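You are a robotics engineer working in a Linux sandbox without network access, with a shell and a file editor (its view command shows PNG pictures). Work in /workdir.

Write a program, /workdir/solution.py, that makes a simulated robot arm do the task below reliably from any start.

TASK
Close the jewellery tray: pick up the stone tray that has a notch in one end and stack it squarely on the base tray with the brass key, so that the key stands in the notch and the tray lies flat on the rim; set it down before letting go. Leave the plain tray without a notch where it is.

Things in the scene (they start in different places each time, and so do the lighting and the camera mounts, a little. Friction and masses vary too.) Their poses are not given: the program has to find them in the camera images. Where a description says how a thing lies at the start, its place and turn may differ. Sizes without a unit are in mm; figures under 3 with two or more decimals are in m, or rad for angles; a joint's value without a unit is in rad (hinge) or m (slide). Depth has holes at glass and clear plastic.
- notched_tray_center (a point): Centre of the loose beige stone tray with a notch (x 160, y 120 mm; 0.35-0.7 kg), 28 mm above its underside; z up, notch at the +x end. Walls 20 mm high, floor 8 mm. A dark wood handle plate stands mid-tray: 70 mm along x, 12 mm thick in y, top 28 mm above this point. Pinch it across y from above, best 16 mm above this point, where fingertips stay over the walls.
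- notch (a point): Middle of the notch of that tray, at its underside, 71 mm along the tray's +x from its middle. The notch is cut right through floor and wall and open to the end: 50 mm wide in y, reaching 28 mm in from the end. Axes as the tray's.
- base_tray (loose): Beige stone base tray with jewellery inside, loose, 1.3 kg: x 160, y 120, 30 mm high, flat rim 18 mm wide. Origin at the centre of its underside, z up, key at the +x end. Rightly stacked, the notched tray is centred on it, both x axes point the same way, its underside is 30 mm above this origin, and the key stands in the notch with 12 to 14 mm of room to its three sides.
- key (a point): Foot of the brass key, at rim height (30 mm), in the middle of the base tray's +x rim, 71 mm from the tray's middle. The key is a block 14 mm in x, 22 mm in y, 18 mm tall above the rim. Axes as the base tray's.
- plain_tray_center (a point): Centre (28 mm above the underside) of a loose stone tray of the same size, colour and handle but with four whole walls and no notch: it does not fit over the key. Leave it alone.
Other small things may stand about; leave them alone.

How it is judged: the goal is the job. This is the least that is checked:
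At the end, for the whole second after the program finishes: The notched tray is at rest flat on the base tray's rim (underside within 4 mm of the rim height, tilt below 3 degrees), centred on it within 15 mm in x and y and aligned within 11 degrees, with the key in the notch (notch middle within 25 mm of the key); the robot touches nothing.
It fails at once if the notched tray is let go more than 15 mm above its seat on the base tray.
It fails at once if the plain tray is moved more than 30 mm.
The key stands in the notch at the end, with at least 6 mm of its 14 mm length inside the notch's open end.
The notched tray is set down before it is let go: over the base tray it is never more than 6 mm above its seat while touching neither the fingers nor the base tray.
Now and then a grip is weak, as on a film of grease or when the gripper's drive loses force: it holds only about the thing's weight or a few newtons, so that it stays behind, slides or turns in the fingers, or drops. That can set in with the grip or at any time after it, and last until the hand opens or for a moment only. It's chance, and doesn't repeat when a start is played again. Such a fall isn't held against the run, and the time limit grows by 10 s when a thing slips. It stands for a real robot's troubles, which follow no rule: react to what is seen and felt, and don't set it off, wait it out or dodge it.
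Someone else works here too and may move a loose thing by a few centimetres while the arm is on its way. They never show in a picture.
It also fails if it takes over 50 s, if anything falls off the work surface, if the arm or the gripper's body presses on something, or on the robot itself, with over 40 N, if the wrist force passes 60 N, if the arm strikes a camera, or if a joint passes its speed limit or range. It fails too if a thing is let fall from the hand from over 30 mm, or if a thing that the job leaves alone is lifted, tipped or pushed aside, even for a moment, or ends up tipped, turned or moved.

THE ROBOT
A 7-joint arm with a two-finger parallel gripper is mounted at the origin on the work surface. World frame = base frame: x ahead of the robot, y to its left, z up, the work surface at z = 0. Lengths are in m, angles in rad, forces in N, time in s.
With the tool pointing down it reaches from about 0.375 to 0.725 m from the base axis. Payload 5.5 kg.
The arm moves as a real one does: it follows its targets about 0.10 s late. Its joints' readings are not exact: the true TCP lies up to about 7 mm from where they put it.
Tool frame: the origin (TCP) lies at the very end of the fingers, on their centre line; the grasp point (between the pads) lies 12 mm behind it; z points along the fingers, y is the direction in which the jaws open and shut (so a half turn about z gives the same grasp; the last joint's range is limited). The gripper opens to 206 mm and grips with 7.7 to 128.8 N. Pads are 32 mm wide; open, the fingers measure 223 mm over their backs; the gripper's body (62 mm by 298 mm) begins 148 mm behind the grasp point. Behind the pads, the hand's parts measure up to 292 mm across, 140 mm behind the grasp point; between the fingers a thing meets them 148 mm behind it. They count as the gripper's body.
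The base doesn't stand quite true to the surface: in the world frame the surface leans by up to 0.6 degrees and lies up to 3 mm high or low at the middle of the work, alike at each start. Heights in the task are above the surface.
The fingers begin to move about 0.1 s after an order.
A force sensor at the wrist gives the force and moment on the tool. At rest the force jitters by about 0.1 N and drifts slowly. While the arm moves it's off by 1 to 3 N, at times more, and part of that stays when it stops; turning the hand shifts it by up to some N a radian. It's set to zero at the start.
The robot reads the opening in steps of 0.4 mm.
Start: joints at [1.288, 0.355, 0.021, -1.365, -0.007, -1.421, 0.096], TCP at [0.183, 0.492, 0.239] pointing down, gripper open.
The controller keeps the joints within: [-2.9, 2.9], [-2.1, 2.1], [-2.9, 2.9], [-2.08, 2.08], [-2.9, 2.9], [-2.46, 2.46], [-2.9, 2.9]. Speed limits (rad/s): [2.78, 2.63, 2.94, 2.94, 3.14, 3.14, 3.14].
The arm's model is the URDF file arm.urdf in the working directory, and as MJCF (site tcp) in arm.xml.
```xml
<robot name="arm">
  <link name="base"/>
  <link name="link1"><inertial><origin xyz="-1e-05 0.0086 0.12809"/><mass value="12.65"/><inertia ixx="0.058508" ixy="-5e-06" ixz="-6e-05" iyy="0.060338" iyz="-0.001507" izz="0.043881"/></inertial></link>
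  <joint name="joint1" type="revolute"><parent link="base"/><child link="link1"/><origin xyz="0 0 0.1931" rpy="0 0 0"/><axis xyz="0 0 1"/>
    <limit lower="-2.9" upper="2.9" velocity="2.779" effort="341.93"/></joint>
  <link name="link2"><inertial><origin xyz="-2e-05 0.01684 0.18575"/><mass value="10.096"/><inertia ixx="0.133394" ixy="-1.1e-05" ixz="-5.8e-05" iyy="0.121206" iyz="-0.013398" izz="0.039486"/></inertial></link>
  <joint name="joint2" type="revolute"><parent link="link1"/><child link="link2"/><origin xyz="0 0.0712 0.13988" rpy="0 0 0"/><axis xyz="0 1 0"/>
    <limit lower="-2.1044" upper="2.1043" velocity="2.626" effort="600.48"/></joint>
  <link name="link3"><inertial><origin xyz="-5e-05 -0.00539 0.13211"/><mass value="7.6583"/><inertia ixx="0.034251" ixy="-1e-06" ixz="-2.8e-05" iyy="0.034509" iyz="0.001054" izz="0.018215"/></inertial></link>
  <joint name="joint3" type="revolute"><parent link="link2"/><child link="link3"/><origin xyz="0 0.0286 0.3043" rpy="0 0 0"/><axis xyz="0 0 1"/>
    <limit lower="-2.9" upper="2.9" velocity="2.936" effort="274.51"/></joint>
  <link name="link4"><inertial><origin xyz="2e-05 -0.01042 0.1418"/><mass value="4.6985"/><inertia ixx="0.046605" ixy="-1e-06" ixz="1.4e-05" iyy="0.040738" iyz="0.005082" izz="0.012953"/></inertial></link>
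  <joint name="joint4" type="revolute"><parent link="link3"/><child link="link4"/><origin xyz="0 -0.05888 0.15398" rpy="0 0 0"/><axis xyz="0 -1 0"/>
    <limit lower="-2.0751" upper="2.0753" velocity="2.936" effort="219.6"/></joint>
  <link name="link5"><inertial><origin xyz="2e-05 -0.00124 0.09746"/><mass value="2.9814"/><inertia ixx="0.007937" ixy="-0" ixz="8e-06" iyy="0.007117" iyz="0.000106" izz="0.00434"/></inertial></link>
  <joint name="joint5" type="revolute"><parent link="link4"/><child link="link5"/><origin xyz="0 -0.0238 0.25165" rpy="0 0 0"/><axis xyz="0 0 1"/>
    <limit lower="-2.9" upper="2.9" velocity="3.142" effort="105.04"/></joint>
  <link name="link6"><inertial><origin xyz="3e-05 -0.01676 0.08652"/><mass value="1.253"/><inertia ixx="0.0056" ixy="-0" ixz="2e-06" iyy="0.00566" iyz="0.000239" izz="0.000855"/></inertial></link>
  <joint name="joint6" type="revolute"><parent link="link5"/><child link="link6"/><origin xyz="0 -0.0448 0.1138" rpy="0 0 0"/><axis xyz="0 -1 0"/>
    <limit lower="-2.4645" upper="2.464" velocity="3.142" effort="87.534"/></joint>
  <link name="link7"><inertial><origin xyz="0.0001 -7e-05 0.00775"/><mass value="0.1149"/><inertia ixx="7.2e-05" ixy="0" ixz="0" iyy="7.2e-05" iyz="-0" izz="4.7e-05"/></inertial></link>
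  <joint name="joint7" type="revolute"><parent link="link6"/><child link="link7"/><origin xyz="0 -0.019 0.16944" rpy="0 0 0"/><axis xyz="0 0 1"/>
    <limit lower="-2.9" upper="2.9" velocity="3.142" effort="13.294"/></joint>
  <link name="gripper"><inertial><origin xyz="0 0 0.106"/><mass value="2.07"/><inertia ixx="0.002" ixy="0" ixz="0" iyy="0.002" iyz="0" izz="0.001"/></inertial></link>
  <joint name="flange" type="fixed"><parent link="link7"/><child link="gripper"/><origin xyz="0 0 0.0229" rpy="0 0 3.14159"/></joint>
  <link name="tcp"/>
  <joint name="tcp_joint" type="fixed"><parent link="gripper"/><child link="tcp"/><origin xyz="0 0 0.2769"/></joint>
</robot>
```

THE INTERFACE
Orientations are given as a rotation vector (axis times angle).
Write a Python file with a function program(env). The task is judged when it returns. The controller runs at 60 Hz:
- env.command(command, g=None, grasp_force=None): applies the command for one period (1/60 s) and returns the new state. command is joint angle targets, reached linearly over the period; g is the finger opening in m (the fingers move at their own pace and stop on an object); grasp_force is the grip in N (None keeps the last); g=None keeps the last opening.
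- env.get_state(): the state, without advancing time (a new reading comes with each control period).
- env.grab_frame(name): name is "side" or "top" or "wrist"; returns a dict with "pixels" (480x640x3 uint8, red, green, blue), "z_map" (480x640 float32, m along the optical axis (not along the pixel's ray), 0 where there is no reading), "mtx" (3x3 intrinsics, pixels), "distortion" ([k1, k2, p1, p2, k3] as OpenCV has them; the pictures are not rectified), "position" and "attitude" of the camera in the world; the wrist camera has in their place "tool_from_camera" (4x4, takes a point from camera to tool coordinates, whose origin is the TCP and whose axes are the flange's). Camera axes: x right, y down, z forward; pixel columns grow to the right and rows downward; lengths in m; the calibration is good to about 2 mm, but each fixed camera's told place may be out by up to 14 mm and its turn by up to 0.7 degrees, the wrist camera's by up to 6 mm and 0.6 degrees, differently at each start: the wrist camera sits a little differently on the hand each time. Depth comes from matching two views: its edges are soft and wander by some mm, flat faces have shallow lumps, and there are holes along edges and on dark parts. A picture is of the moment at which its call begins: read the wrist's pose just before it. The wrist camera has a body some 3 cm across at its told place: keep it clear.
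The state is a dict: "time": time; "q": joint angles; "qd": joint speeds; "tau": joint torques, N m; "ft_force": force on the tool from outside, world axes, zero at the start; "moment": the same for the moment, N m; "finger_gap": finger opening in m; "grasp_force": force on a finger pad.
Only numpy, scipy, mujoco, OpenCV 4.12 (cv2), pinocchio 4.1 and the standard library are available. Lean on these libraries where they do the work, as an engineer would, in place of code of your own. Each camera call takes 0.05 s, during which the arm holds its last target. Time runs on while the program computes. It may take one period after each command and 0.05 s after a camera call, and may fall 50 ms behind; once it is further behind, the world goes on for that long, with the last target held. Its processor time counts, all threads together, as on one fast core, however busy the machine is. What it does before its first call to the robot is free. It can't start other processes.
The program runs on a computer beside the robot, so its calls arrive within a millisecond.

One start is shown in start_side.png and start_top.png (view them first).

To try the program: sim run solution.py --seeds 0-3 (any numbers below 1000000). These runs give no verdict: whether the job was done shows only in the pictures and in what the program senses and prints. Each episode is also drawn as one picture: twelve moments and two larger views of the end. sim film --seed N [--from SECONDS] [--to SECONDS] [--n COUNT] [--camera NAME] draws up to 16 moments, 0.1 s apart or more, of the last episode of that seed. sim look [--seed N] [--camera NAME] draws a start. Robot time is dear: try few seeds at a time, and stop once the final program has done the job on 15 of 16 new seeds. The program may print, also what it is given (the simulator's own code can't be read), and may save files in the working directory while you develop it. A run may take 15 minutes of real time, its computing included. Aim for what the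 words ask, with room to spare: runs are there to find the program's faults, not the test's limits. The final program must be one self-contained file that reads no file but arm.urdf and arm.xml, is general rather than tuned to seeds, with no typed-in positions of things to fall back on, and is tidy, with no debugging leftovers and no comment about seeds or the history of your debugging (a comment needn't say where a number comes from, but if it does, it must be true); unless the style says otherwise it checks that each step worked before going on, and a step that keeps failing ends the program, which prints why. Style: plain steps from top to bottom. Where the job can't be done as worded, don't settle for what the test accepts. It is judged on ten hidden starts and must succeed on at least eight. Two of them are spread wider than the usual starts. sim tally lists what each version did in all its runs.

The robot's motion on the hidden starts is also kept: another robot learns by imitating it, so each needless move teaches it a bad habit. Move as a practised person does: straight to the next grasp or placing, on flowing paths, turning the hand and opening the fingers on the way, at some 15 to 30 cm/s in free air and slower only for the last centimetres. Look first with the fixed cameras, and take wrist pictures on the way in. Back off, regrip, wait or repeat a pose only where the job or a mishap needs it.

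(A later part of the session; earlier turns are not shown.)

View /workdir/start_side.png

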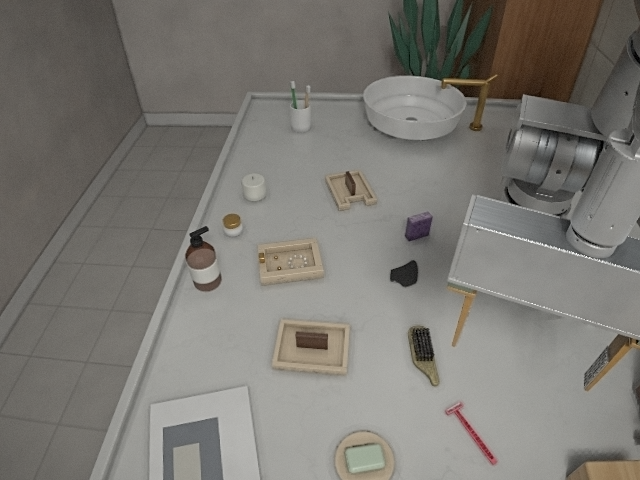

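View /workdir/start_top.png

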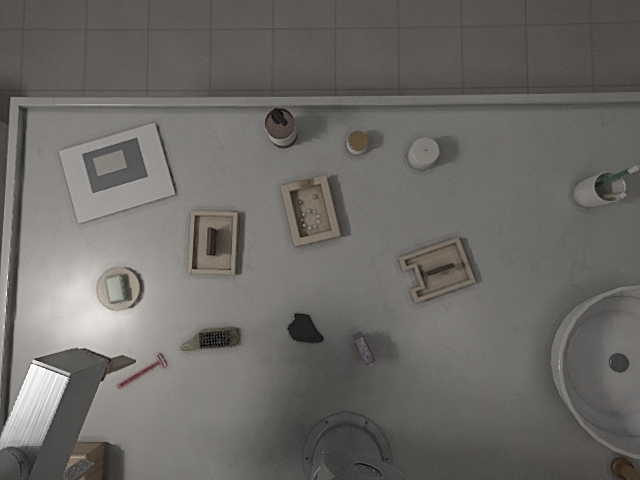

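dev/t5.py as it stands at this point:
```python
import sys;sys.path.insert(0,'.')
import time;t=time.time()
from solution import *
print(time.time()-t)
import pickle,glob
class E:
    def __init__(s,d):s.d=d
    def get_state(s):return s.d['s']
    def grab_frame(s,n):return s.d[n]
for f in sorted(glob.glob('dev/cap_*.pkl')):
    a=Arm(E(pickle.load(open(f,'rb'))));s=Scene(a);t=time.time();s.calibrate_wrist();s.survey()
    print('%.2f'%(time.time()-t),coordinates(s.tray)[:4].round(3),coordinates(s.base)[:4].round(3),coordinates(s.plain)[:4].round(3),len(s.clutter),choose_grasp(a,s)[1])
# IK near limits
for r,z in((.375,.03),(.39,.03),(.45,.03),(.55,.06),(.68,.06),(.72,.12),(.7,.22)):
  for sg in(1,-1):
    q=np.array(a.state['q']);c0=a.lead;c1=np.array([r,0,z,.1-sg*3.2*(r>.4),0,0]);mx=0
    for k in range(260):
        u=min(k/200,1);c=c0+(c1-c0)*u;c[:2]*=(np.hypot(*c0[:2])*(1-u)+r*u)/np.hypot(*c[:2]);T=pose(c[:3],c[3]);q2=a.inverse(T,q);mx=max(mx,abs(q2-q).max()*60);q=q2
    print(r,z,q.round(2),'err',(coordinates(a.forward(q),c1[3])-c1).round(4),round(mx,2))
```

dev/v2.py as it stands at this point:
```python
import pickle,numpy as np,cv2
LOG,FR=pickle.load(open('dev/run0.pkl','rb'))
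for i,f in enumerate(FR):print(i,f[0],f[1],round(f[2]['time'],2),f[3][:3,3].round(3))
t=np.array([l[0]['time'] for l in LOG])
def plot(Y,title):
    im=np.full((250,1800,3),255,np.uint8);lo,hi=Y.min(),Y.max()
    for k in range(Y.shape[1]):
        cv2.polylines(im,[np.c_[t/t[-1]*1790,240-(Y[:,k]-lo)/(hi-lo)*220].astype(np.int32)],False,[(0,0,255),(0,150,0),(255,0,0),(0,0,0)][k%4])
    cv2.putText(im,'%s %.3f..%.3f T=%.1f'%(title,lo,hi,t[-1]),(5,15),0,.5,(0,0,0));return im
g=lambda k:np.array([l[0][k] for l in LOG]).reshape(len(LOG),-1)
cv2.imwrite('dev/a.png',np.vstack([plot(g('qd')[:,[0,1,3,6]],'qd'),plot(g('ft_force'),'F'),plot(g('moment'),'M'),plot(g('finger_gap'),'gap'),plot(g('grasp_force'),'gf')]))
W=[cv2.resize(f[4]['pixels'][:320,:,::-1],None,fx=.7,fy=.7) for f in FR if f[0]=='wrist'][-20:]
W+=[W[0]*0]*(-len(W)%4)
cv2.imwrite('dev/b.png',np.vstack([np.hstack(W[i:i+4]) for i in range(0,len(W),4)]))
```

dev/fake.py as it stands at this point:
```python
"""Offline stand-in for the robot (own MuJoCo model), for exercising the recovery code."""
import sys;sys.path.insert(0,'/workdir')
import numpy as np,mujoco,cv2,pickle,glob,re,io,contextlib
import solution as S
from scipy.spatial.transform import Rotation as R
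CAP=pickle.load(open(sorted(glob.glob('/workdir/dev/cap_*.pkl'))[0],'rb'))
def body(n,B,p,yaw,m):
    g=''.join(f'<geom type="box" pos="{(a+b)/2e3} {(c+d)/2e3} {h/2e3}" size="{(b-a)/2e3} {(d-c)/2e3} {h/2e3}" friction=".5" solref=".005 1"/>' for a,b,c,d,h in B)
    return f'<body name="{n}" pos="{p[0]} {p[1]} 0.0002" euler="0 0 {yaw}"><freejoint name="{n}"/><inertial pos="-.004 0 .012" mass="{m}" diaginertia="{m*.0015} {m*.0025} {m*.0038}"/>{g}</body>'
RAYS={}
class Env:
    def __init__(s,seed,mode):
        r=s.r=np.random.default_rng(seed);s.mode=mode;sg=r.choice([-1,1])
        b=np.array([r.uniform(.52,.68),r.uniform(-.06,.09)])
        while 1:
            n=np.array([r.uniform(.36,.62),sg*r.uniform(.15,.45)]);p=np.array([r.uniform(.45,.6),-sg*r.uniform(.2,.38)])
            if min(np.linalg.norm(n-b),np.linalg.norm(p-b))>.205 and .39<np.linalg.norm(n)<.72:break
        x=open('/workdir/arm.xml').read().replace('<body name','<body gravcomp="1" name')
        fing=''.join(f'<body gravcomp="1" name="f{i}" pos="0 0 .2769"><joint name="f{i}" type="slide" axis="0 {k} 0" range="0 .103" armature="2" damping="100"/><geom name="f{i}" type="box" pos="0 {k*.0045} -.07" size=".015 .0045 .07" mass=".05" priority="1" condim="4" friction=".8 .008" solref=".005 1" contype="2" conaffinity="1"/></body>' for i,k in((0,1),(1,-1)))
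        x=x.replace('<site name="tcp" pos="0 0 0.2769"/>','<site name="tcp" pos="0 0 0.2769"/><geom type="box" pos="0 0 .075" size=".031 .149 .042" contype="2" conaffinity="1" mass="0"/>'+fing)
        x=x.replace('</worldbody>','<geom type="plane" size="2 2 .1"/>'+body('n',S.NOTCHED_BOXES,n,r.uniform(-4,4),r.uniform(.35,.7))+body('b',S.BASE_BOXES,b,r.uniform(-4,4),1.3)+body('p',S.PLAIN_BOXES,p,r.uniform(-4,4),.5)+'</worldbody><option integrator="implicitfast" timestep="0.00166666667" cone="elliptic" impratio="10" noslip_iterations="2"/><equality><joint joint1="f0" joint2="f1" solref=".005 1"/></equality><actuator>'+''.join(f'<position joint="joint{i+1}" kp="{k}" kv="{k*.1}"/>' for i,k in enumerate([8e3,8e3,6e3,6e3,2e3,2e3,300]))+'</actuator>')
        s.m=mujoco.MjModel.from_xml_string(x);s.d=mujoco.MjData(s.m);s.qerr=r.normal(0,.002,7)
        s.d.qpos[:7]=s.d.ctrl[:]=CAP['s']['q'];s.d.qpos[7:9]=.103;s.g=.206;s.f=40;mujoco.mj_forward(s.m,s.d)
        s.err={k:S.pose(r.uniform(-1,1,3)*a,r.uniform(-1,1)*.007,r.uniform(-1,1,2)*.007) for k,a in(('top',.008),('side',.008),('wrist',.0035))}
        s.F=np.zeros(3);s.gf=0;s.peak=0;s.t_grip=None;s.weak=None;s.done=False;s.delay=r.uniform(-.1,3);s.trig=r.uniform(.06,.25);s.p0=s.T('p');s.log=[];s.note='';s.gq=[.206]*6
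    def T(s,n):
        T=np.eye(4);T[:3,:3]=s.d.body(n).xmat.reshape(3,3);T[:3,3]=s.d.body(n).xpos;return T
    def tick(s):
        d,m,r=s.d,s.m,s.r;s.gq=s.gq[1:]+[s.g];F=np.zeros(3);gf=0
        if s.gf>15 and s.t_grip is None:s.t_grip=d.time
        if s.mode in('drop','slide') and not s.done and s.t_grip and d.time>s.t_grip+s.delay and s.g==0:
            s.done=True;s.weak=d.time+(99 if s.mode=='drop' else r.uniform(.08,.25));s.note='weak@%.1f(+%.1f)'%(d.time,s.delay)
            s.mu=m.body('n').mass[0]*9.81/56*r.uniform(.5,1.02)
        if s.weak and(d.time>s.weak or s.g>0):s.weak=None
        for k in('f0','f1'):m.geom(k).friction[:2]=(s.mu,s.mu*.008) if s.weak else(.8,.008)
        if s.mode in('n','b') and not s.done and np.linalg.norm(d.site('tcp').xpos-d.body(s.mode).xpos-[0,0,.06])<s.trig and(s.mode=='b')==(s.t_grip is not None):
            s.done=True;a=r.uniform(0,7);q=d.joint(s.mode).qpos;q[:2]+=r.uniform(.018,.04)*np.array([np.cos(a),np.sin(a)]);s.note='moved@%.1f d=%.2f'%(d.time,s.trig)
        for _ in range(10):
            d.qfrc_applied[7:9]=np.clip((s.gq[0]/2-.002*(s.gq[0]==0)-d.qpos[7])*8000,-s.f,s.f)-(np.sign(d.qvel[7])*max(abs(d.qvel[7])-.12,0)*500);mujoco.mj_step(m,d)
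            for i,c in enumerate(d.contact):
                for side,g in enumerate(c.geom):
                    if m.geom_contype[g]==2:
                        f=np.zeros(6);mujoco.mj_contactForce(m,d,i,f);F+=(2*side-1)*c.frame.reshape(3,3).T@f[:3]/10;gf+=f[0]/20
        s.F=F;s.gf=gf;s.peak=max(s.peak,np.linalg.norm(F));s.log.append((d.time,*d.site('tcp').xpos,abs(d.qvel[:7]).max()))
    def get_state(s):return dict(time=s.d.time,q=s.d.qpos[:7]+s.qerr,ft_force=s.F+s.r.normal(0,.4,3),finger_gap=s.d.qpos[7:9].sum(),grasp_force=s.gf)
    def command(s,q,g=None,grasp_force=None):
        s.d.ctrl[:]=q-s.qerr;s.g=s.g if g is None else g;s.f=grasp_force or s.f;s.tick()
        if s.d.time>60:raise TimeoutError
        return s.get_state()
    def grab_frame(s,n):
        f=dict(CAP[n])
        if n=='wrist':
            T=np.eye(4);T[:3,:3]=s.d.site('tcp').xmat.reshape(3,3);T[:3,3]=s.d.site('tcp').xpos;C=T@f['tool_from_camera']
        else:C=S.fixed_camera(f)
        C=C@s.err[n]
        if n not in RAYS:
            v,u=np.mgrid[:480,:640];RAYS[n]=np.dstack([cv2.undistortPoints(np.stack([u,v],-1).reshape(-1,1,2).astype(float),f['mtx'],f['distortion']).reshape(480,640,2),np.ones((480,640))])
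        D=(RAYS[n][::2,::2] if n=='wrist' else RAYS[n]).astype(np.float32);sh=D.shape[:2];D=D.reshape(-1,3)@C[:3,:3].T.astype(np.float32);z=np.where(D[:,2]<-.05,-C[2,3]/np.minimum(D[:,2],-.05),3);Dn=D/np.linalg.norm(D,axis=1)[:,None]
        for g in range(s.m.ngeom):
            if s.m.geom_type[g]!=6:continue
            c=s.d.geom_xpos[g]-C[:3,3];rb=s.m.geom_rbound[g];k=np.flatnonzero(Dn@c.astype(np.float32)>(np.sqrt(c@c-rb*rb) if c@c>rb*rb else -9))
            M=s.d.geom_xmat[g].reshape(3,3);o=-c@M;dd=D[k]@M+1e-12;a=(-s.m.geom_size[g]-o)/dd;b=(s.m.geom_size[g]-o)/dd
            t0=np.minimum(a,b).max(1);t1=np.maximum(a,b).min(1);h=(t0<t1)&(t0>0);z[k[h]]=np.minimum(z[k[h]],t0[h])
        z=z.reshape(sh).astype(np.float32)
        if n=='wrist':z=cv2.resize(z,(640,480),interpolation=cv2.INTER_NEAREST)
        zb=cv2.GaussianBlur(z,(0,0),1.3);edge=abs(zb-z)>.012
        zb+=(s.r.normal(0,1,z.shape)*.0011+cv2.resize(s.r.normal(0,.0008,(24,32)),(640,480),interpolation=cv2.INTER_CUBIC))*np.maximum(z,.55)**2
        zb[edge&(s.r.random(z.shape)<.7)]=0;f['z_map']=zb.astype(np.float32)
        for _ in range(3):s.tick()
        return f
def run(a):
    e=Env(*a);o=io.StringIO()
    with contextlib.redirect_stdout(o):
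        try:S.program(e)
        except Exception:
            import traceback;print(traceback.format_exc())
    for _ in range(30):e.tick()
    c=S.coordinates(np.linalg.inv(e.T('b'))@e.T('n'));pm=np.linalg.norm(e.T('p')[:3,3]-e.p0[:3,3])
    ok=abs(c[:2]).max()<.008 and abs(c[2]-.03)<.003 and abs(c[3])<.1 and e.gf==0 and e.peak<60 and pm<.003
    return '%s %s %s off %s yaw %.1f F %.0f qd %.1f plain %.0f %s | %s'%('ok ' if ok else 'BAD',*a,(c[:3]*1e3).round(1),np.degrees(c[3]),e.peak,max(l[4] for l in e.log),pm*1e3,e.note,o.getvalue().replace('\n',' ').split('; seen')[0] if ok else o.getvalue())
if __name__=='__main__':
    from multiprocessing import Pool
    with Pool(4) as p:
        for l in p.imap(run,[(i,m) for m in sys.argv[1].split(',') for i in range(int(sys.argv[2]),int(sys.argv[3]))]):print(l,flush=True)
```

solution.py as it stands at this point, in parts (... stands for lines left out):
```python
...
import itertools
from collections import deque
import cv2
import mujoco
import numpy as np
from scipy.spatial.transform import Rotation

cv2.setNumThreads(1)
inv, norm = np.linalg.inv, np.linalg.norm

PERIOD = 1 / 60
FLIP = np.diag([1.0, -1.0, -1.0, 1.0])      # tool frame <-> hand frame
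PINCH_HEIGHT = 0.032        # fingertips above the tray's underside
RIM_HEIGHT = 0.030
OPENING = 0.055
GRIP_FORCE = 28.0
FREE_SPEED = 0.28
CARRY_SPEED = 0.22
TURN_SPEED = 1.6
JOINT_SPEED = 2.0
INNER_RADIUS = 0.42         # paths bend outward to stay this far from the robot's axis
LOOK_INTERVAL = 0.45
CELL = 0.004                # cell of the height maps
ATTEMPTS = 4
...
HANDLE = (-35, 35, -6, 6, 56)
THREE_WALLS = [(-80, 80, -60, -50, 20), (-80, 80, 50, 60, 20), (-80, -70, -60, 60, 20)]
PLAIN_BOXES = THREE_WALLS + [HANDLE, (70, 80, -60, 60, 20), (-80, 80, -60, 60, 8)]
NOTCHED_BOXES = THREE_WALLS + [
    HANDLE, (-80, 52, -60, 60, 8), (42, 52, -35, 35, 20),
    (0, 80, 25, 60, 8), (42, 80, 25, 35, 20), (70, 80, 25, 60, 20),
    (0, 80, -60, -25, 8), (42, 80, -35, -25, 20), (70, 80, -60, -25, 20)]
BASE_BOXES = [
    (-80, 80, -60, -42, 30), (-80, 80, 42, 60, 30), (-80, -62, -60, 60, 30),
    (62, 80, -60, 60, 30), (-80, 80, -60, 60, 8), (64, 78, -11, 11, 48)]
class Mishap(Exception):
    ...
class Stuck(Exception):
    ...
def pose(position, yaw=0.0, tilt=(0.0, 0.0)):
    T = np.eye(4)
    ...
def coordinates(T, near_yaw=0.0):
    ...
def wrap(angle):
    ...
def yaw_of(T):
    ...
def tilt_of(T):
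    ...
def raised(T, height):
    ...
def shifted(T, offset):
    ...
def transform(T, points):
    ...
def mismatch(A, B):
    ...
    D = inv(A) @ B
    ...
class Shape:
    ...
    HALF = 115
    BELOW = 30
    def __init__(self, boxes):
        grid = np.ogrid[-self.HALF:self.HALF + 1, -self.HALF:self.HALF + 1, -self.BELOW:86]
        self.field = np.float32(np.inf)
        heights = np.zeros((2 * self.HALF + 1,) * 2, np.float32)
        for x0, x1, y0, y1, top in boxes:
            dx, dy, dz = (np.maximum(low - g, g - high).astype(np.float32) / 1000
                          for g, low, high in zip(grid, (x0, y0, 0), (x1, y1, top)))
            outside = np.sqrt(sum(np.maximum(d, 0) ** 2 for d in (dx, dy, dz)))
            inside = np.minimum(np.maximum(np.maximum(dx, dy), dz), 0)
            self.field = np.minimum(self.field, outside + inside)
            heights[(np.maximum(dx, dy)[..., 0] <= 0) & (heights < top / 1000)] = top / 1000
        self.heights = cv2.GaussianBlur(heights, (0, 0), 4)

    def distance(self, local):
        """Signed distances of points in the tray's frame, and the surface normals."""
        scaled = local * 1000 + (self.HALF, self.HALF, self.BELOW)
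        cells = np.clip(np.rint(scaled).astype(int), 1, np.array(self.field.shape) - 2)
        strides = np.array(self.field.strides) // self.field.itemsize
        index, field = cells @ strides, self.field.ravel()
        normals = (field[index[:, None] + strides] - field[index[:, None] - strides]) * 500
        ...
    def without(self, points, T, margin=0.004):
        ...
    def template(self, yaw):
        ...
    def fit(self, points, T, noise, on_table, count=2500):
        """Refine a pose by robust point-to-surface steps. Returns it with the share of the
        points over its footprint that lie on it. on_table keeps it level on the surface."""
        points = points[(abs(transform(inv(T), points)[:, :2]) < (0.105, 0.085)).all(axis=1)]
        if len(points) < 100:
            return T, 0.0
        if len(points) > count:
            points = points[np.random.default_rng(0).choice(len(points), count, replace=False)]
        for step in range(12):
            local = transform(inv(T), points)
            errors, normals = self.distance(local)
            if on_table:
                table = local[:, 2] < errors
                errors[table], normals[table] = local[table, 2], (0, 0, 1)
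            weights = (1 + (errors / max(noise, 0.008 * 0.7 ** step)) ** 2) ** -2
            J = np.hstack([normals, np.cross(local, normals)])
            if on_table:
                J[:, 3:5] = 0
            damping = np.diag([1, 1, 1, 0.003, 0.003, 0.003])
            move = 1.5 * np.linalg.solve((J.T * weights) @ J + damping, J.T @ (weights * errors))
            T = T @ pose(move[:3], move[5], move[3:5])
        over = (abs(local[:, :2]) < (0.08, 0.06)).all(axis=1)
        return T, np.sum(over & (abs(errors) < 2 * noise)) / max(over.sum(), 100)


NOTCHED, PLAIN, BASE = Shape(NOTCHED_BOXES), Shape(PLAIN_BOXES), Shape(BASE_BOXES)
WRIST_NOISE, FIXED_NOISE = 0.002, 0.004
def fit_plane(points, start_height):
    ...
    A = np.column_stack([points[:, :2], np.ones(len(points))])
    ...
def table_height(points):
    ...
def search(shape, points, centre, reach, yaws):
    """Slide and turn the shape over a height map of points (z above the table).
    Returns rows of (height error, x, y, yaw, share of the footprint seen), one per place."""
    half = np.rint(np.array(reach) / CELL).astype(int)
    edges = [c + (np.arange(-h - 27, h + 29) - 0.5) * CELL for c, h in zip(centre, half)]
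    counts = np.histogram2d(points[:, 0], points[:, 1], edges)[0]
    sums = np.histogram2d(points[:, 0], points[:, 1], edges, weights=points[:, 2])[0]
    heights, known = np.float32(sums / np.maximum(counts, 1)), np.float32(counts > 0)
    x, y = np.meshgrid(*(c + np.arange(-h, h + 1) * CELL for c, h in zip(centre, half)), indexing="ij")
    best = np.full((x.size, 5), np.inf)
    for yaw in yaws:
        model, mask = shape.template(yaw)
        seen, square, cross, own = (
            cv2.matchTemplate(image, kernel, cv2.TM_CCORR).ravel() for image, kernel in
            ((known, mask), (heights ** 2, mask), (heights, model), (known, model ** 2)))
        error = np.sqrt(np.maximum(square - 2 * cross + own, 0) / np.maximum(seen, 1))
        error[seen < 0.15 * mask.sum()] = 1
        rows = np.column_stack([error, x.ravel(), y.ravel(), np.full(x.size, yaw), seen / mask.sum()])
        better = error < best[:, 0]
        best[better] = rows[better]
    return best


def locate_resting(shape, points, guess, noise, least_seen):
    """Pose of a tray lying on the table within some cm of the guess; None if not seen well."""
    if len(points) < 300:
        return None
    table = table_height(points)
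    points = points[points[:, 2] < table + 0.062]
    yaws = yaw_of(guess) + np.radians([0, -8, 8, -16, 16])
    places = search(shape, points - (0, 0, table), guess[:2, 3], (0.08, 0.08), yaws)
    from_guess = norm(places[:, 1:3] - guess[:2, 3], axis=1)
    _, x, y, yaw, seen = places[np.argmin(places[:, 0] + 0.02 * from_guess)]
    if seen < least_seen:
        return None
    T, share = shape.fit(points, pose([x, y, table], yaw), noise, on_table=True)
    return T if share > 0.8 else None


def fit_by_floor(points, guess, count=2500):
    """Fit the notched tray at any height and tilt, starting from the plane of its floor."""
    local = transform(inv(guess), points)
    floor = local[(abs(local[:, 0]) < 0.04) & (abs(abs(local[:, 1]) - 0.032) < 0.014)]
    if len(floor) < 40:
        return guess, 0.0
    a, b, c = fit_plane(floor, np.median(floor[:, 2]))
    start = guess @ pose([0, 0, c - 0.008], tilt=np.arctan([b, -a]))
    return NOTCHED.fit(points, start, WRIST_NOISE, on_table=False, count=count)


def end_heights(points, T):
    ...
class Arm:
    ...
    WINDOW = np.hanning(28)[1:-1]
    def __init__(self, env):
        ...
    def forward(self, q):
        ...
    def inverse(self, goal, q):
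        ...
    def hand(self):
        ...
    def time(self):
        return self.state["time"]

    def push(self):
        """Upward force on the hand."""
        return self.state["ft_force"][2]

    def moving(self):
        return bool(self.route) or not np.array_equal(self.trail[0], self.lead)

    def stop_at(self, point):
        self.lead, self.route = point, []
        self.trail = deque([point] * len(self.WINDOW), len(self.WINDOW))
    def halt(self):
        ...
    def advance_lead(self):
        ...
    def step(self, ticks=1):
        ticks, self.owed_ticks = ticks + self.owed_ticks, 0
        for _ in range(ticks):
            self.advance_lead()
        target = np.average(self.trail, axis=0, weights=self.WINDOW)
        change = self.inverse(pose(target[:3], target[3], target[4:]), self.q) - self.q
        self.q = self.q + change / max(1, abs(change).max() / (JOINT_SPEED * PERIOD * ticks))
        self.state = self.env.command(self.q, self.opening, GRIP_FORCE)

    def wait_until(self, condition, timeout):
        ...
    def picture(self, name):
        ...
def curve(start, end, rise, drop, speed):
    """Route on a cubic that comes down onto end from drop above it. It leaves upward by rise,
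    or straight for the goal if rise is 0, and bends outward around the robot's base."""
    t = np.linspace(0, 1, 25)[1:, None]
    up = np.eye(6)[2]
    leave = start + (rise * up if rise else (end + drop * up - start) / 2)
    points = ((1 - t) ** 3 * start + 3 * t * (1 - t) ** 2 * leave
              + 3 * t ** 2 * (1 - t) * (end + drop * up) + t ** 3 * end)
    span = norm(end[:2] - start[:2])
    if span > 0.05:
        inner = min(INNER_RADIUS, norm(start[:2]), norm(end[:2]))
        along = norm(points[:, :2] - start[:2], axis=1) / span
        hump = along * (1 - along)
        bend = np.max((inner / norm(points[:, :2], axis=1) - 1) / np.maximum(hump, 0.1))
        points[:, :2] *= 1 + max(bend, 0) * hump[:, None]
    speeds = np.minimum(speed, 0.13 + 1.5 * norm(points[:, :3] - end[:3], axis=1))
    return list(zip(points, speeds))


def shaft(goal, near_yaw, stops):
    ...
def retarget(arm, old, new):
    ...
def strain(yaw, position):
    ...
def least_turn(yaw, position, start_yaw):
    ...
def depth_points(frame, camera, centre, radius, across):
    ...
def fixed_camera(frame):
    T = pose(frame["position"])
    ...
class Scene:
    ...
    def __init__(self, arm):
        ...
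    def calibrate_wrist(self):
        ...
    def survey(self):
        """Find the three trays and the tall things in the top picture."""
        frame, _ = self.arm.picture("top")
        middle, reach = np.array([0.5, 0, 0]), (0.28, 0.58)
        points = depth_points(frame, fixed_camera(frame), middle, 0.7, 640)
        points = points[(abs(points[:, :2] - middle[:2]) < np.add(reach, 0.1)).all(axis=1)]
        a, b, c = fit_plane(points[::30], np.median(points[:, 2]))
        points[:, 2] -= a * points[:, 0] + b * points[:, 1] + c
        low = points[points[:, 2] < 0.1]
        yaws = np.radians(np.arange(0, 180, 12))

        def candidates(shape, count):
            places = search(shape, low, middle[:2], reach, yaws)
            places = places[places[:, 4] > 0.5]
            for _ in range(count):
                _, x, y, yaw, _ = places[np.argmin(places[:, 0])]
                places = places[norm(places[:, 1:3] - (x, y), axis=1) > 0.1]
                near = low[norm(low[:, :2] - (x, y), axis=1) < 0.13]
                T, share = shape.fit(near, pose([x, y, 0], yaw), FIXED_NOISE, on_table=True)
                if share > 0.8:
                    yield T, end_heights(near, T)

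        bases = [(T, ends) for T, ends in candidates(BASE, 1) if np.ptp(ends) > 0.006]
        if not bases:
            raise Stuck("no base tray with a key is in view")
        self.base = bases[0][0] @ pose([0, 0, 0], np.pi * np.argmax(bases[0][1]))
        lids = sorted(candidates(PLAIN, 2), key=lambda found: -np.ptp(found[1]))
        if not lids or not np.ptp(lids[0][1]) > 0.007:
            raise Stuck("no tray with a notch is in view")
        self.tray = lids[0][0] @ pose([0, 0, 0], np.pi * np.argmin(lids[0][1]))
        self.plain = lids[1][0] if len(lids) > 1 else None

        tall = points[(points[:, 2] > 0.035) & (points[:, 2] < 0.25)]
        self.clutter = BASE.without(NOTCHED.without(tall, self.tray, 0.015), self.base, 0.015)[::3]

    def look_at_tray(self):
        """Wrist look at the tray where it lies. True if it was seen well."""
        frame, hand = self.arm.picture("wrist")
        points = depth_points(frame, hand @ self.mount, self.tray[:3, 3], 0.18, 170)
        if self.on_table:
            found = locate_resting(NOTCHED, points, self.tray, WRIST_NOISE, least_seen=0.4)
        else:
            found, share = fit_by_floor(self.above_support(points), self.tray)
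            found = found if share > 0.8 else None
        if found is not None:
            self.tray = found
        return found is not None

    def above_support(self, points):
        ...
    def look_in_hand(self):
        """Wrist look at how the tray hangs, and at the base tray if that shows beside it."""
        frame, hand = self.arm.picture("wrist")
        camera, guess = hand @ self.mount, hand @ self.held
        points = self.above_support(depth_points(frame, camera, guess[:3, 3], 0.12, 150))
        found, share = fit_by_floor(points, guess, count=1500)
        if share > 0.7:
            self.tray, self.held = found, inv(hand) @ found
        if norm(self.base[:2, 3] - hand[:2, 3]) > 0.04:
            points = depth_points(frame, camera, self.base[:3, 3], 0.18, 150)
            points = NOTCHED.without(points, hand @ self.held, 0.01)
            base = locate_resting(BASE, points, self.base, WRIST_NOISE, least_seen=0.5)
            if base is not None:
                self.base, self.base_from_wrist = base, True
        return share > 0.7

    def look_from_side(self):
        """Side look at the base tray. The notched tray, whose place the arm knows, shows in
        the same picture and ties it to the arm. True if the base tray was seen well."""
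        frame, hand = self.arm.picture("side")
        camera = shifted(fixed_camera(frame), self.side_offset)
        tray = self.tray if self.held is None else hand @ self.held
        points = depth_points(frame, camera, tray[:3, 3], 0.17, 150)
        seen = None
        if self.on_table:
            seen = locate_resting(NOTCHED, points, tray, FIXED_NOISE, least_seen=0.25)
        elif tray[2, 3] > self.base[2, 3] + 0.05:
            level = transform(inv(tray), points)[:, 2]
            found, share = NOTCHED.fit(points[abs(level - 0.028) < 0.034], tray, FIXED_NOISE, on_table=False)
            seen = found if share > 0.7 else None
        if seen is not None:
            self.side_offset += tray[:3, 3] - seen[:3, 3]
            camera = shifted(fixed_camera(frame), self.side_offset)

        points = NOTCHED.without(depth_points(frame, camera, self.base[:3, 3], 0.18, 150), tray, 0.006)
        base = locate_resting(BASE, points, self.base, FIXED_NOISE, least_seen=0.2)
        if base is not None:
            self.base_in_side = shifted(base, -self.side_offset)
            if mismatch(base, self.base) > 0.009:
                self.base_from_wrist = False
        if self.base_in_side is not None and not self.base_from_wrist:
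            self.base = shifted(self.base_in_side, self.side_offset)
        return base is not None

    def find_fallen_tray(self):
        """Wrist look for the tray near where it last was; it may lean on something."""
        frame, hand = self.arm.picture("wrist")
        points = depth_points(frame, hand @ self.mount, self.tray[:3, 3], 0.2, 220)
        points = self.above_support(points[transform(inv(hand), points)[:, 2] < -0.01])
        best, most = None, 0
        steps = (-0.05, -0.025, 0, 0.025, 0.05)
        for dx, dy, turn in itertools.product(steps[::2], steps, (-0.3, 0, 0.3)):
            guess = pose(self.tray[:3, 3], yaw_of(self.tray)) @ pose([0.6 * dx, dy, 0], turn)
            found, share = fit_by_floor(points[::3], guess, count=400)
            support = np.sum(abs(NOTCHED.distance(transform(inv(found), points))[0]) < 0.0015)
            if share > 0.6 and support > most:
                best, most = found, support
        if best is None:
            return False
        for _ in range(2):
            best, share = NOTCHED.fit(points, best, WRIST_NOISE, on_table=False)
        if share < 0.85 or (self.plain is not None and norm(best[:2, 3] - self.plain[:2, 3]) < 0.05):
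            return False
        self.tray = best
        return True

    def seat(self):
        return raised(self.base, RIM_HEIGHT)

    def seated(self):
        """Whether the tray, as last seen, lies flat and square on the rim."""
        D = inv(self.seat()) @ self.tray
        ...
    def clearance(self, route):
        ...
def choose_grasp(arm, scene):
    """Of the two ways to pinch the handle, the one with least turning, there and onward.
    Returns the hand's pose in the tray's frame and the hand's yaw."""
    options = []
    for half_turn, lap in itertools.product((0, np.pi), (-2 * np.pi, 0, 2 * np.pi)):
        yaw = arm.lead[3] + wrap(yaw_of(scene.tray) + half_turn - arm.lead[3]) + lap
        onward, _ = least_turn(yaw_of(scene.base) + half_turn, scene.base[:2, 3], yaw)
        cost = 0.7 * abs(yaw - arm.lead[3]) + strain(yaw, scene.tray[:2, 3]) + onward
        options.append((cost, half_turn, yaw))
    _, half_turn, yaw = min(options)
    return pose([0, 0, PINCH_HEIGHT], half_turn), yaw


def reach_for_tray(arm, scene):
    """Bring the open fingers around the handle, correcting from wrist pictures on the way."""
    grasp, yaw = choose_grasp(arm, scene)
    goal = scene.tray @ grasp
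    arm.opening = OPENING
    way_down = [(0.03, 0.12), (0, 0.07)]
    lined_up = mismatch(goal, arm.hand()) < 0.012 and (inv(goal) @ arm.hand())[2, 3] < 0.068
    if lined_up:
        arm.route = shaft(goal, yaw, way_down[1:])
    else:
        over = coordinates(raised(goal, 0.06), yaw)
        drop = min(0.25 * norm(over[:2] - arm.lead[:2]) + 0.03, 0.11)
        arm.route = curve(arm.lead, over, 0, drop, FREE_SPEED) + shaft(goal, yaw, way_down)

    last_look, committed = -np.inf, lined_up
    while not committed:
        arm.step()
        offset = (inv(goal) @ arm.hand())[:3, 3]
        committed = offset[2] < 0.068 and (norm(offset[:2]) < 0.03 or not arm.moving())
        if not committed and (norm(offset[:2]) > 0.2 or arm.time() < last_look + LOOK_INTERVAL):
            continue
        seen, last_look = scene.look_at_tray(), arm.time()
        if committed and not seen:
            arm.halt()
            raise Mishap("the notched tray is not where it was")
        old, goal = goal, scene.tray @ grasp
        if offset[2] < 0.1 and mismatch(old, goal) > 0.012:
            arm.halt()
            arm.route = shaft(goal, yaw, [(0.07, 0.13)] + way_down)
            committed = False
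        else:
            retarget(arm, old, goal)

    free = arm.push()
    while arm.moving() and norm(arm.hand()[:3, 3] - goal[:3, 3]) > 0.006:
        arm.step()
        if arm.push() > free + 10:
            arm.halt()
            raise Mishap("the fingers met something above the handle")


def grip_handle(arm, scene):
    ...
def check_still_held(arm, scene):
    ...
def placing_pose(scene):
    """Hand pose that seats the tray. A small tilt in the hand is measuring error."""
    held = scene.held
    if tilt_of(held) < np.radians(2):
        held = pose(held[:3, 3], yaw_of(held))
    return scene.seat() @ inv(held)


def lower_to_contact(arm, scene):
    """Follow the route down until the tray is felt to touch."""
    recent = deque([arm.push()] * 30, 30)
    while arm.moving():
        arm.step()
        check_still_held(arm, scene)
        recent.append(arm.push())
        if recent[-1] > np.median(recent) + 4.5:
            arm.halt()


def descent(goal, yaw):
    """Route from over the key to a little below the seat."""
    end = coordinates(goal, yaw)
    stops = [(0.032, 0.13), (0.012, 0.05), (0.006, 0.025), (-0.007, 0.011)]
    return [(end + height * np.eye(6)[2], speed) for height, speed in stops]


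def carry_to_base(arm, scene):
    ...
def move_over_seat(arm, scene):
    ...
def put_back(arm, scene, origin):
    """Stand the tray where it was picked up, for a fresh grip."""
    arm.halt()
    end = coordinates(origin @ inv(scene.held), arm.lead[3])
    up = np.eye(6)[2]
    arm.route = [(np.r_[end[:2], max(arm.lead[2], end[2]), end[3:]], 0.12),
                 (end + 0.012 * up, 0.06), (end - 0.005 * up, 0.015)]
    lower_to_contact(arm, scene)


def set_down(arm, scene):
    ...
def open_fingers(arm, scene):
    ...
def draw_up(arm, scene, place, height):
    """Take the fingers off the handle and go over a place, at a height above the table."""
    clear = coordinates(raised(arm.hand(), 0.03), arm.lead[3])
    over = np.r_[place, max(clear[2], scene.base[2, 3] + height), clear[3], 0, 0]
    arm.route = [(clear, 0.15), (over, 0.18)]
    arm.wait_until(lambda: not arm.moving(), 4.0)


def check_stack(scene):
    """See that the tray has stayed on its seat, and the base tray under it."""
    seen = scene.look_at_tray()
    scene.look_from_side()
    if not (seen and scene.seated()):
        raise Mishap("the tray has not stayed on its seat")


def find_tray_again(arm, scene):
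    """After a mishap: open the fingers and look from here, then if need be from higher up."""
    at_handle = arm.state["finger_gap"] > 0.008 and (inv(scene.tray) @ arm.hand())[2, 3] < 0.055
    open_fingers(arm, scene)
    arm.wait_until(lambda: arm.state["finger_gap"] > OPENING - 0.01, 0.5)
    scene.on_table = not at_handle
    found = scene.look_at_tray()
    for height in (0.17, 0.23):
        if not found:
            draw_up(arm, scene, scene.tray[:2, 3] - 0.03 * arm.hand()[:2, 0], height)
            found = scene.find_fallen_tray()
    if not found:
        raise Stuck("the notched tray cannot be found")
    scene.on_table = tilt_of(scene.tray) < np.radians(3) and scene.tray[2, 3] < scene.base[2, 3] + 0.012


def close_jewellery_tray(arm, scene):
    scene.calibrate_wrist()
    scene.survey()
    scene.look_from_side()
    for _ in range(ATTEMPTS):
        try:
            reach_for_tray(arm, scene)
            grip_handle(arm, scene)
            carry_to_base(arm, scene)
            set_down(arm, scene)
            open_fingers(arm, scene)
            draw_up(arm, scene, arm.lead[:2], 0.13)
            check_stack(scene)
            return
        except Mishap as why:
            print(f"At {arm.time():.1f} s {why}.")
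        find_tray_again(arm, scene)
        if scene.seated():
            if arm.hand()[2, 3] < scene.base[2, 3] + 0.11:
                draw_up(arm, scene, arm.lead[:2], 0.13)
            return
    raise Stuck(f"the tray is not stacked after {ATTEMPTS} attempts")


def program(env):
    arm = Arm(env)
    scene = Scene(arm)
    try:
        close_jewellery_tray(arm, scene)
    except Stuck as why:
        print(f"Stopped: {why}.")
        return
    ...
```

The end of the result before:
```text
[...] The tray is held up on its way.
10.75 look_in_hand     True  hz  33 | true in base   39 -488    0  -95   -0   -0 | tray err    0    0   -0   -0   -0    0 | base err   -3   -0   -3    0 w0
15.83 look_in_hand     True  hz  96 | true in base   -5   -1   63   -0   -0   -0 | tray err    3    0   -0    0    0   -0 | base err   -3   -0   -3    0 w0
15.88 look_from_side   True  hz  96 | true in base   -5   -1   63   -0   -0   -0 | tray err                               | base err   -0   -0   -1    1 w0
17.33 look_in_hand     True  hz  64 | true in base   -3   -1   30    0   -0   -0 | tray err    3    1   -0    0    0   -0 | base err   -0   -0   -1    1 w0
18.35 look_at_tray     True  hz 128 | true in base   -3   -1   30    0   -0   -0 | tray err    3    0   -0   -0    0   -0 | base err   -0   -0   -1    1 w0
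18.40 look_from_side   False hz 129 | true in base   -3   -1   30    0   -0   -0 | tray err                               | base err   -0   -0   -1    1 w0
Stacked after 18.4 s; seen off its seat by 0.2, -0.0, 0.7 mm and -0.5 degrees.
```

```bash
cd /workdir; python3 - <<'E'
s=open('solution.py').read()
def rep(a,b):
    global s
    assert s.count(a)==1,a
    s=s.replace(a,b)
def between(a,b,new):
    global s
    i=s.index(a);j=s.index(b,i);s=s[:i]+new+s[j:]
rep('''        self.heights = cv2.GaussianBlur(heights, (0, 0), 4)
''','''        self.heights = cv2.GaussianBlur(heights, (0, 0), 4)
        self.wall_patches = self.patches((np.argwhere(heights > 0.015) - self.HALF) / 1000)

    @staticmethod
    def patches(local):
        """The 10 mm squares of the footprint in which these points lie."""
        squares = np.clip(np.floor(local[:, :2] / 0.01), (-8, -6), (7, 5))
        return np.unique(squares @ (100, 1))
''')
rep('''Returns it with the share of the
        points over its footprint that lie on it. on_table keeps it level on the surface."""''','''on_table keeps it level on the surface.
        Returns it with the share of the walls seen, or 0 if the points do not bear it out."""''')
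rep('''        return T, np.sum(over & (abs(errors) < 2 * noise)) / max(over.sum(), 100)
''','''        close = abs(errors) < 2 * noise
        if np.sum(over & close) < 0.75 * over.sum():
            return T, 0.0
        return T, np.isin(self.wall_patches, self.patches(local[close & (local[:, 2] > 0.013)])).mean()
''')
rep('''    Returns rows of (height error, x, y, yaw, share of the footprint seen), one per place."""''','''    Returns rows of (cost, x, y, yaw), one per place. A cell that bears the shape out lowers
    the cost, one that contradicts it raises it, and an unseen one counts for nothing."""''')
rep('(x.size, 5)','(x.size, 4)')
between('        seen, square, cross, own','        better =','''        square, cross, own = (cv2.matchTemplate(image, kernel, cv2.TM_CCORR).ravel() for image, kernel in
                              ((heights ** 2, mask), (heights, model), (known, model ** 2)))
        cost = (square - 2 * cross + 0.5 * own) / np.sum(model ** 2)
        rows = np.column_stack([cost, x.ravel(), y.ravel(), np.full(x.size, yaw)])
''')
rep('better = error <','better = cost <')
between('    _, x, y, yaw, seen = places','\n\ndef fit_by_floor','''    _, x, y, yaw = places[np.argmin(places[:, 0] + 0.3 * from_guess)]
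    T, seen = shape.fit(points, pose([x, y, table], yaw), noise, on_table=True)
    return T if seen > least_seen else None
''')
rep('''            places = places[places[:, 4] > 0.5]
''','')
rep('_, x, y, yaw, _ = places[np.argmin(places[:, 0])]','_, x, y, yaw = places[np.argmin(places[:, 0])]')
rep('''T, share = shape.fit(near, pose([x, y, 0], yaw), FIXED_NOISE, on_table=True)
                if share > 0.8:''','''T, seen = shape.fit(near, pose([x, y, 0], yaw), FIXED_NOISE, on_table=True)
                if seen > 0.5:''')
rep('''        self.clutter = BASE''','''        robot = (norm(tall[:, :2], axis=1) < 0.22) | (norm(tall[:, :2] - self.arm.lead[:2], axis=1) < 0.18)
        self.clutter = BASE''')
rep('NOTCHED.without(tall, self.tray','NOTCHED.without(tall[~robot], self.tray')
rep('''found, share = fit_by_floor(self.above_support(points), self.tray)
            found = found if share > 0.8 else None''','''found, seen = fit_by_floor(self.above_support(points), self.tray)
            found = found if seen > 0.35 else None''')
rep('''found, share = fit_by_floor(points, guess, count=1500)
        if share > 0.7:''','''found, seen = fit_by_floor(points, guess, count=1500)
        if seen > 0.3:''')
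rep('''self.base, self.base_from_wrist = base, True
        return share > 0.7''','''self.base, self.base_from_wrist = base, True''')
rep('''found, share = NOTCHED.fit(points[abs(level - 0.028) < 0.034], tray, FIXED_NOISE, on_table=False)
            seen = found if share > 0.7 else None''','''found, seen = NOTCHED.fit(points[abs(level - 0.028) < 0.034], tray, FIXED_NOISE, on_table=False)
            found = found if seen > 0.45 else None''')
rep('''        seen = None
        if self.on_table:
            seen = locate_resting(NOTCHED, points, tray, FIXED_NOISE, least_seen=0.25)''','''        found = None
        if self.on_table:
            found = locate_resting(NOTCHED, points, tray, FIXED_NOISE, least_seen=0.4)''')
rep('''        if seen is not None:
            self.side_offset += tray[:3, 3] - seen[:3, 3]''','''        if found is not None:
            self.side_offset += tray[:3, 3] - found[:3, 3]''')
rep('FIXED_NOISE, least_seen=0.2)','FIXED_NOISE, least_seen=0.4)')
rep(''' and ties it to the arm. True if the base tray was seen well."""''',''' and ties it to the arm."""''')
rep('''        return base is not None
''','')
rep('found, share = fit_by_floor(points[::3]','found, seen = fit_by_floor(points[::3]')
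rep('if share > 0.6 and support','if seen > 0.2 and support')
rep('best, share = NOTCHED.fit','best, seen = NOTCHED.fit');rep('if share < 0.85 or','if seen < 0.5 or')
rep('''    def seat(self):''','''    def look_at_stack(self):
        """Wrist look at the stacked tray. Returns the key's (x, y) from the notch's middle,
        or None if no key stands in it."""
        frame, hand = self.arm.picture("wrist")
        points = depth_points(frame, hand @ self.mount, self.tray[:3, 3], 0.14, 250)
        found, seen = fit_by_floor(self.above_support(points), self.tray)
        if seen < 0.35:
            return None
        self.tray = found
        local = transform(inv(found), points) - (0.071, 0, 0.018)
        key = local[(abs(local) < (0.015, 0.021, 0.003)).all(axis=1)]
        return np.percentile(key[:, :2], [10, 90], axis=0).mean(axis=0) if len(key) > 40 else None

    def seat(self):''')
# arm
rep('''        target = np.average(self.trail, axis=0, weights=self.WINDOW)
''','''        target = self.target()
''')
rep('''    def moving(self):''','''    def target(self):
        return np.average(self.trail, axis=0, weights=self.WINDOW)

    def moving(self):''')
rep('''    while arm.moving() and norm(arm.hand()[:3, 3] - goal[:3, 3]) > 0.006:''','''    while arm.route or norm(arm.target() - arm.lead) > 0.0012:''')
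rep('''the one with least turning, there and onward.
    Returns''','''the one with least turning, there and onward,
    favouring the one whose wrist camera faces the base tray during the carry.
    Returns''')
between('        onward, _ = least_turn','        options.append','''        onward, last_yaw = least_turn(yaw_of(scene.base) + half_turn, scene.base[:2, 3], yaw)
        facing = pose([0, 0, 0], (yaw + last_yaw) / 2)[:2, 0] @ way / max(norm(way), 0.15)
        cost = 0.7 * abs(yaw - arm.lead[3]) + strain(yaw, scene.tray[:2, 3]) + onward - 0.7 * facing
''')
rep('''    options = []
''','''    way = scene.base[:2, 3] - scene.tray[:2, 3]
    options = []
''')
between('    up = np.eye(6)[2]\n    arm.route = [(np.r_[end','    lower_to_contact','''    stops = [(0.025, 0.12), (0.008, 0.04), (-0.005, 0.015)]
    arm.route = [(np.r_[end[:2], max(arm.lead[2], end[2]), end[3:]], 0.12)]
    arm.route += [(end + height * UP, speed) for height, speed in stops if end[2] + height < arm.lead[2]]
''')
rep('''    up = np.eye(6)[2]
''','');s=s.replace('* up','* UP').replace('height * np.eye(6)[2]','height * UP')
rep('''PINCH_HEIGHT =''','''UP = np.eye(6)[2]                           # in the coordinates of a route
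PINCH_HEIGHT =''')
between('def check_stack','def find_tray_again','''def withdraw_and_check(arm, scene):
    """Draw up to where the wrist camera sees the notch. True if the tray is rightly stacked."""
    notch_behind = scene.tray[:3, 0] @ arm.hand()[:3, 0] < 0
    draw_up(arm, scene, scene.tray[:2, 3] + 0.035 * notch_behind * scene.tray[:2, 0], 0.14)
    key = scene.look_at_stack()
    if key is None or abs(key).max() > 0.008 or not scene.seated():
        print(f"At {arm.time():.1f} s the tray is not square on the rim with the key in its notch.")
        return False
    print(f"Stacked after {arm.time():.1f} s. The key stands {1000 * key[0]:.1f} mm along and "
          f"{1000 * key[1]:.1f} mm across from the middle of the notch.")
    return True


''')
s=s[:s.index('            draw_up(arm, scene, arm.lead[:2], 0.13)\n            check_stack')]+'''        except Mishap as why:
            print(f"At {arm.time():.1f} s {why}.")
            find_tray_again(arm, scene)
            if not scene.seated():
                continue
        if withdraw_and_check(arm, scene):
            return
        find_tray_again(arm, scene)
    raise Stuck(f"the tray is not stacked after {ATTEMPTS} attempts")


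def program(env):
    arm = Arm(env)
    try:
        close_jewellery_tray(arm, Scene(arm))
    except Stuck as why:
        print(f"Stopped: {why}.")
'''
open('solution.py','w').write(s)
E
cat > dev/t6.py <<'E'
import sys;sys.path.insert(0,'.')
import solution as S
from solution import *
import pickle,glob
LOG,FR=pickle.load(open('dev/run0.pkl','rb'))
class E:
    def get_state(s):return s.f[2]
    def grab_frame(s,n):assert n==s.f[0];return s.f[4]
o=Shape.fit
def fit(s,*a,**k):
    T,c=o(s,*a,**k);print('   ','B' if s is BASE else 'N',(coordinates(T)*[1e3,1e3,1e3,57.3,57.3,57.3]).round(1),'seen %.2f'%c);return T,c
Shape.fit=fit
e=E();e.f=FR[2];a=Arm(e);s=Scene(a);s.calibrate_wrist();e.f=FR[0];s.survey()
for i,f in enumerate(FR):
    e.f=f;a.state=f[2]
    if f[0]=='top' or i==2:continue
    print(i,f[0],f[1])
    if i==18:s.held=inv(a.hand())@s.tray;s.on_table=False
    if f[0]=='side':s.look_from_side()
    elif i<18:s.look_at_tray()
    else:s.look_in_hand()
E
python3 dev/t6.py; python3 dev/t5.py | head -7
```

```bash
cd /workdir; sed -i "s/.split('; seen')\[0\]/.replace('The key stands','key').replace(' from the middle of the notch.','')/" dev/fake.py; export OMP_NUM_THREADS=1 OPENBLAS_NUM_THREADS=1; python3 dev/fake.py drop,slide 0 48 > dev/f.txt; grep -c ^ok dev/f.txt; grep -E -A5 "^BAD" dev/f.txt | grep -v ^ok| cut -c1-250; grep -E "^ok.*(At.*At|not s|held)" dev/f.txt
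```

```text
    B [636.7  12.7   0.   97.5   0.    0. ] seen 1.00
    N [5.156e+02 3.475e+02 4.000e-01 1.519e+02 0.000e+00 0.000e+00] seen 0.93
    N [ 5.394e+02 -2.090e+02  2.000e-01  1.285e+02  0.000e+00  0.000e+00] seen 0.88
1 side start
    N [ 544.7 -204.1   -3.7  -50.5    0.     0. ] seen 0.97
    B [636.1  15.5  -1.3  97.9   0.    0. ] seen 1.00
3 wrist app
4 wrist app
5 wrist app
    N [ 529.7 -212.5    5.1  -52.5    0.     0. ] seen 0.19
6 wrist app
    N [ 531.  -213.8    5.8  -52.5    0.     0. ] seen 0.73
7 wrist app
    N [ 532.2 -214.6    6.   -53.     0.     0. ] seen 0.95
8 wrist app
    N [ 549.5 -223.9    5.6  -52.5    0.     0. ] seen 0.88
9 wrist app
    N [ 550.2 -223.3    5.4  -52.8    0.     0. ] seen 0.76
11 side hover
    N [ 5.575e+02 -2.185e+02 -1.000e-01 -5.000e+01  0.000e+00  0.000e+00] seen 0.84
    B [627.9   9.9   4.4  98.8   0.    0. ] seen 1.00
12 wrist hover
    N [ 550.5 -223.5    5.4  -52.3    0.     0. ] seen 0.73
13 wrist down
    N [ 549.9 -222.5    5.4  -52.8    0.     0. ] seen 0.76
14 wrist down
    N [ 550.2 -223.4    5.5  -52.5    0.     0. ] seen 0.74
15 wrist down
    N [ 550.3 -223.1    5.5  -52.8    0.     0. ] seen 0.63
17 side grip
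    N [ 551.2 -221.4    6.4  -51.3    0.     0. ] seen 0.66
    B [626.9   8.8   3.8  97.1   0.    0. ] seen 1.00
18 wrist grip
    N [ 5.503e+02 -2.236e+02  5.100e+00 -5.280e+01 -6.000e-01 -1.000e-01] seen 0.72
    B [633.    7.    3.6  97.7   0.    0. ] seen 0.14
19 side carry
    B [628.1  10.1   3.2  97.4   0.    0. ] seen 1.00
20 wrist carry
    N [ 5.507e+02 -2.242e+02  5.500e+01 -5.270e+01 -7.000e-01 -2.000e-01] seen 0.71
    B [632.6   6.6   3.4  96.7   0.    0. ] seen 0.21
21 side carry
    N [ 558.5 -210.2   89.5  -40.6   -5.5    1.4] seen 0.47
    B [628.6  11.1   0.7  97.2   0.    0. ] seen 1.00
22 wrist carry
    N [ 5.829e+02 -1.586e+02  9.070e+01 -1.340e+01 -5.000e-01 -9.000e-01] seen 0.69
    B [631.6   6.    2.9  97.1   0.    0. ] seen 1.00
23 side carry
    N [ 601.2 -105.8   91.1   15.5   -4.6   -2.5] seen 0.49
    B [6.281e+02 9.000e+00 2.000e-01 9.850e+01 0.000e+00 0.000e+00] seen 1.00
24 wrist carry
    N [ 6.153e+02 -5.800e+01  9.070e+01  4.380e+01  1.000e-01 -9.000e-01] seen 0.73
    B [631.6   5.7   3.1  96.9   0.    0. ] seen 0.56
25 side carry
    N [624.4 -11.8  92.   72.6  -3.8  -3.3] seen 0.59
    B [630.3   9.6  -0.7  96.3   0.    0. ] seen 0.68
26 wrist carry
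    N [ 6.366e+02  2.630e+01  9.070e+01  9.550e+01  6.000e-01 -6.000e-01] seen 0.71
28 side over
    N [635.4  30.   89.   97.   -1.8   2.1] seen 0.45
    B [629.5   9.7  -1.3  97.5   0.    0. ] seen 0.46
29 wrist over
    N [ 6.357e+02  2.950e+01  8.760e+01  9.800e+01  5.000e-01 -2.000e-01] seen 0.72
1.465813398361206
0.36 [ 0.539 -0.209  0.    -0.9  ] [0.637 0.013 0.    1.701] [0.516 0.347 0.    2.65 ] 1603 -0.8995584804857226
0.36 [ 0.514 -0.436  0.     0.628] [ 0.635  0.076  0.    -1.028] [0.501 0.353 0.    0.042] 1548 0.6275830077941145
0.38 [ 0.613 -0.297  0.    -2.171] [ 0.594  0.009 -0.     1.325] [0.501 0.272 0.    2.929] 1449 0.970674097592219
0.36 [ 5.390e-01 -1.790e-01  1.000e-03 -3.088e+00] [ 5.520e-01  1.000e-03  1.000e-03 -1.563e+00] [ 0.581  0.332 -0.     2.268] 1633 0.05313828381671959
0.35 [ 0.601 -0.31  -0.    -2.257] [ 0.657  0.072 -0.    -2.285] [ 0.534  0.298 -0.     2.877] 1538 0.8842703148235505
0.35 [0.443 0.218 0.    0.459] [ 0.598 -0.039  0.     2.918] [ 0.517 -0.267 -0.     2.615] 1585 0.4586557748271025
```

```text
91
BAD 6 drop off [ 3.8 -0.3 30. ] yaw 0.5 F 149 qd 1.5 plain 0 weak@8.3(+2.9) | Stacked after 9.6 s. The key stands -5.0 mm along and -0.6 mm across from the middle of the notch.

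--
BAD 20 drop off [-1.3  0.8 30. ] yaw -0.7 F 315 qd 2.1 plain 0 weak@5.4(+2.3) | At 5.6 s the tray slipped out of the fingers.
Stacked after 7.5 s. The key stands 0.2 mm along and 0.2 mm across from the middle of the notch.

--
BAD 30 drop off [ 1.8  1.6 30. ] yaw 0.6 F 66 qd 2.3 plain 0 weak@5.4(+0.3) | At 5.9 s the tray slid in the fingers.
Stacked after 11.8 s. The key stands -2.8 mm along and -1.8 mm across from the middle of the notch.

BAD 31 drop off [ 2.6 -4.1 30. ] yaw -0.3 F 318 qd 1.4 plain 0 weak@5.1(+2.2) | Stacked after 6.5 s. The key stands -3.6 mm along and 4.6 mm across from the middle of the notch.

--
BAD 21 slide off [-8.6  2.7 30. ] yaw -0.3 F 24 qd 1.7 plain 0 weak@5.6(+0.5) | Stacked after 10.3 s. The key stands 7.6 mm along and -1.9 mm across from the middle of the notch.

ok  20 slide off [-2.1  0.8 30. ] yaw 0.2 F 13 qd 2.1 plain 0 weak@5.4(+2.3) | The tray does not sit on the rim. Stacked after 9.3 s. key 1.5 mm along and -1.1 mm across
```

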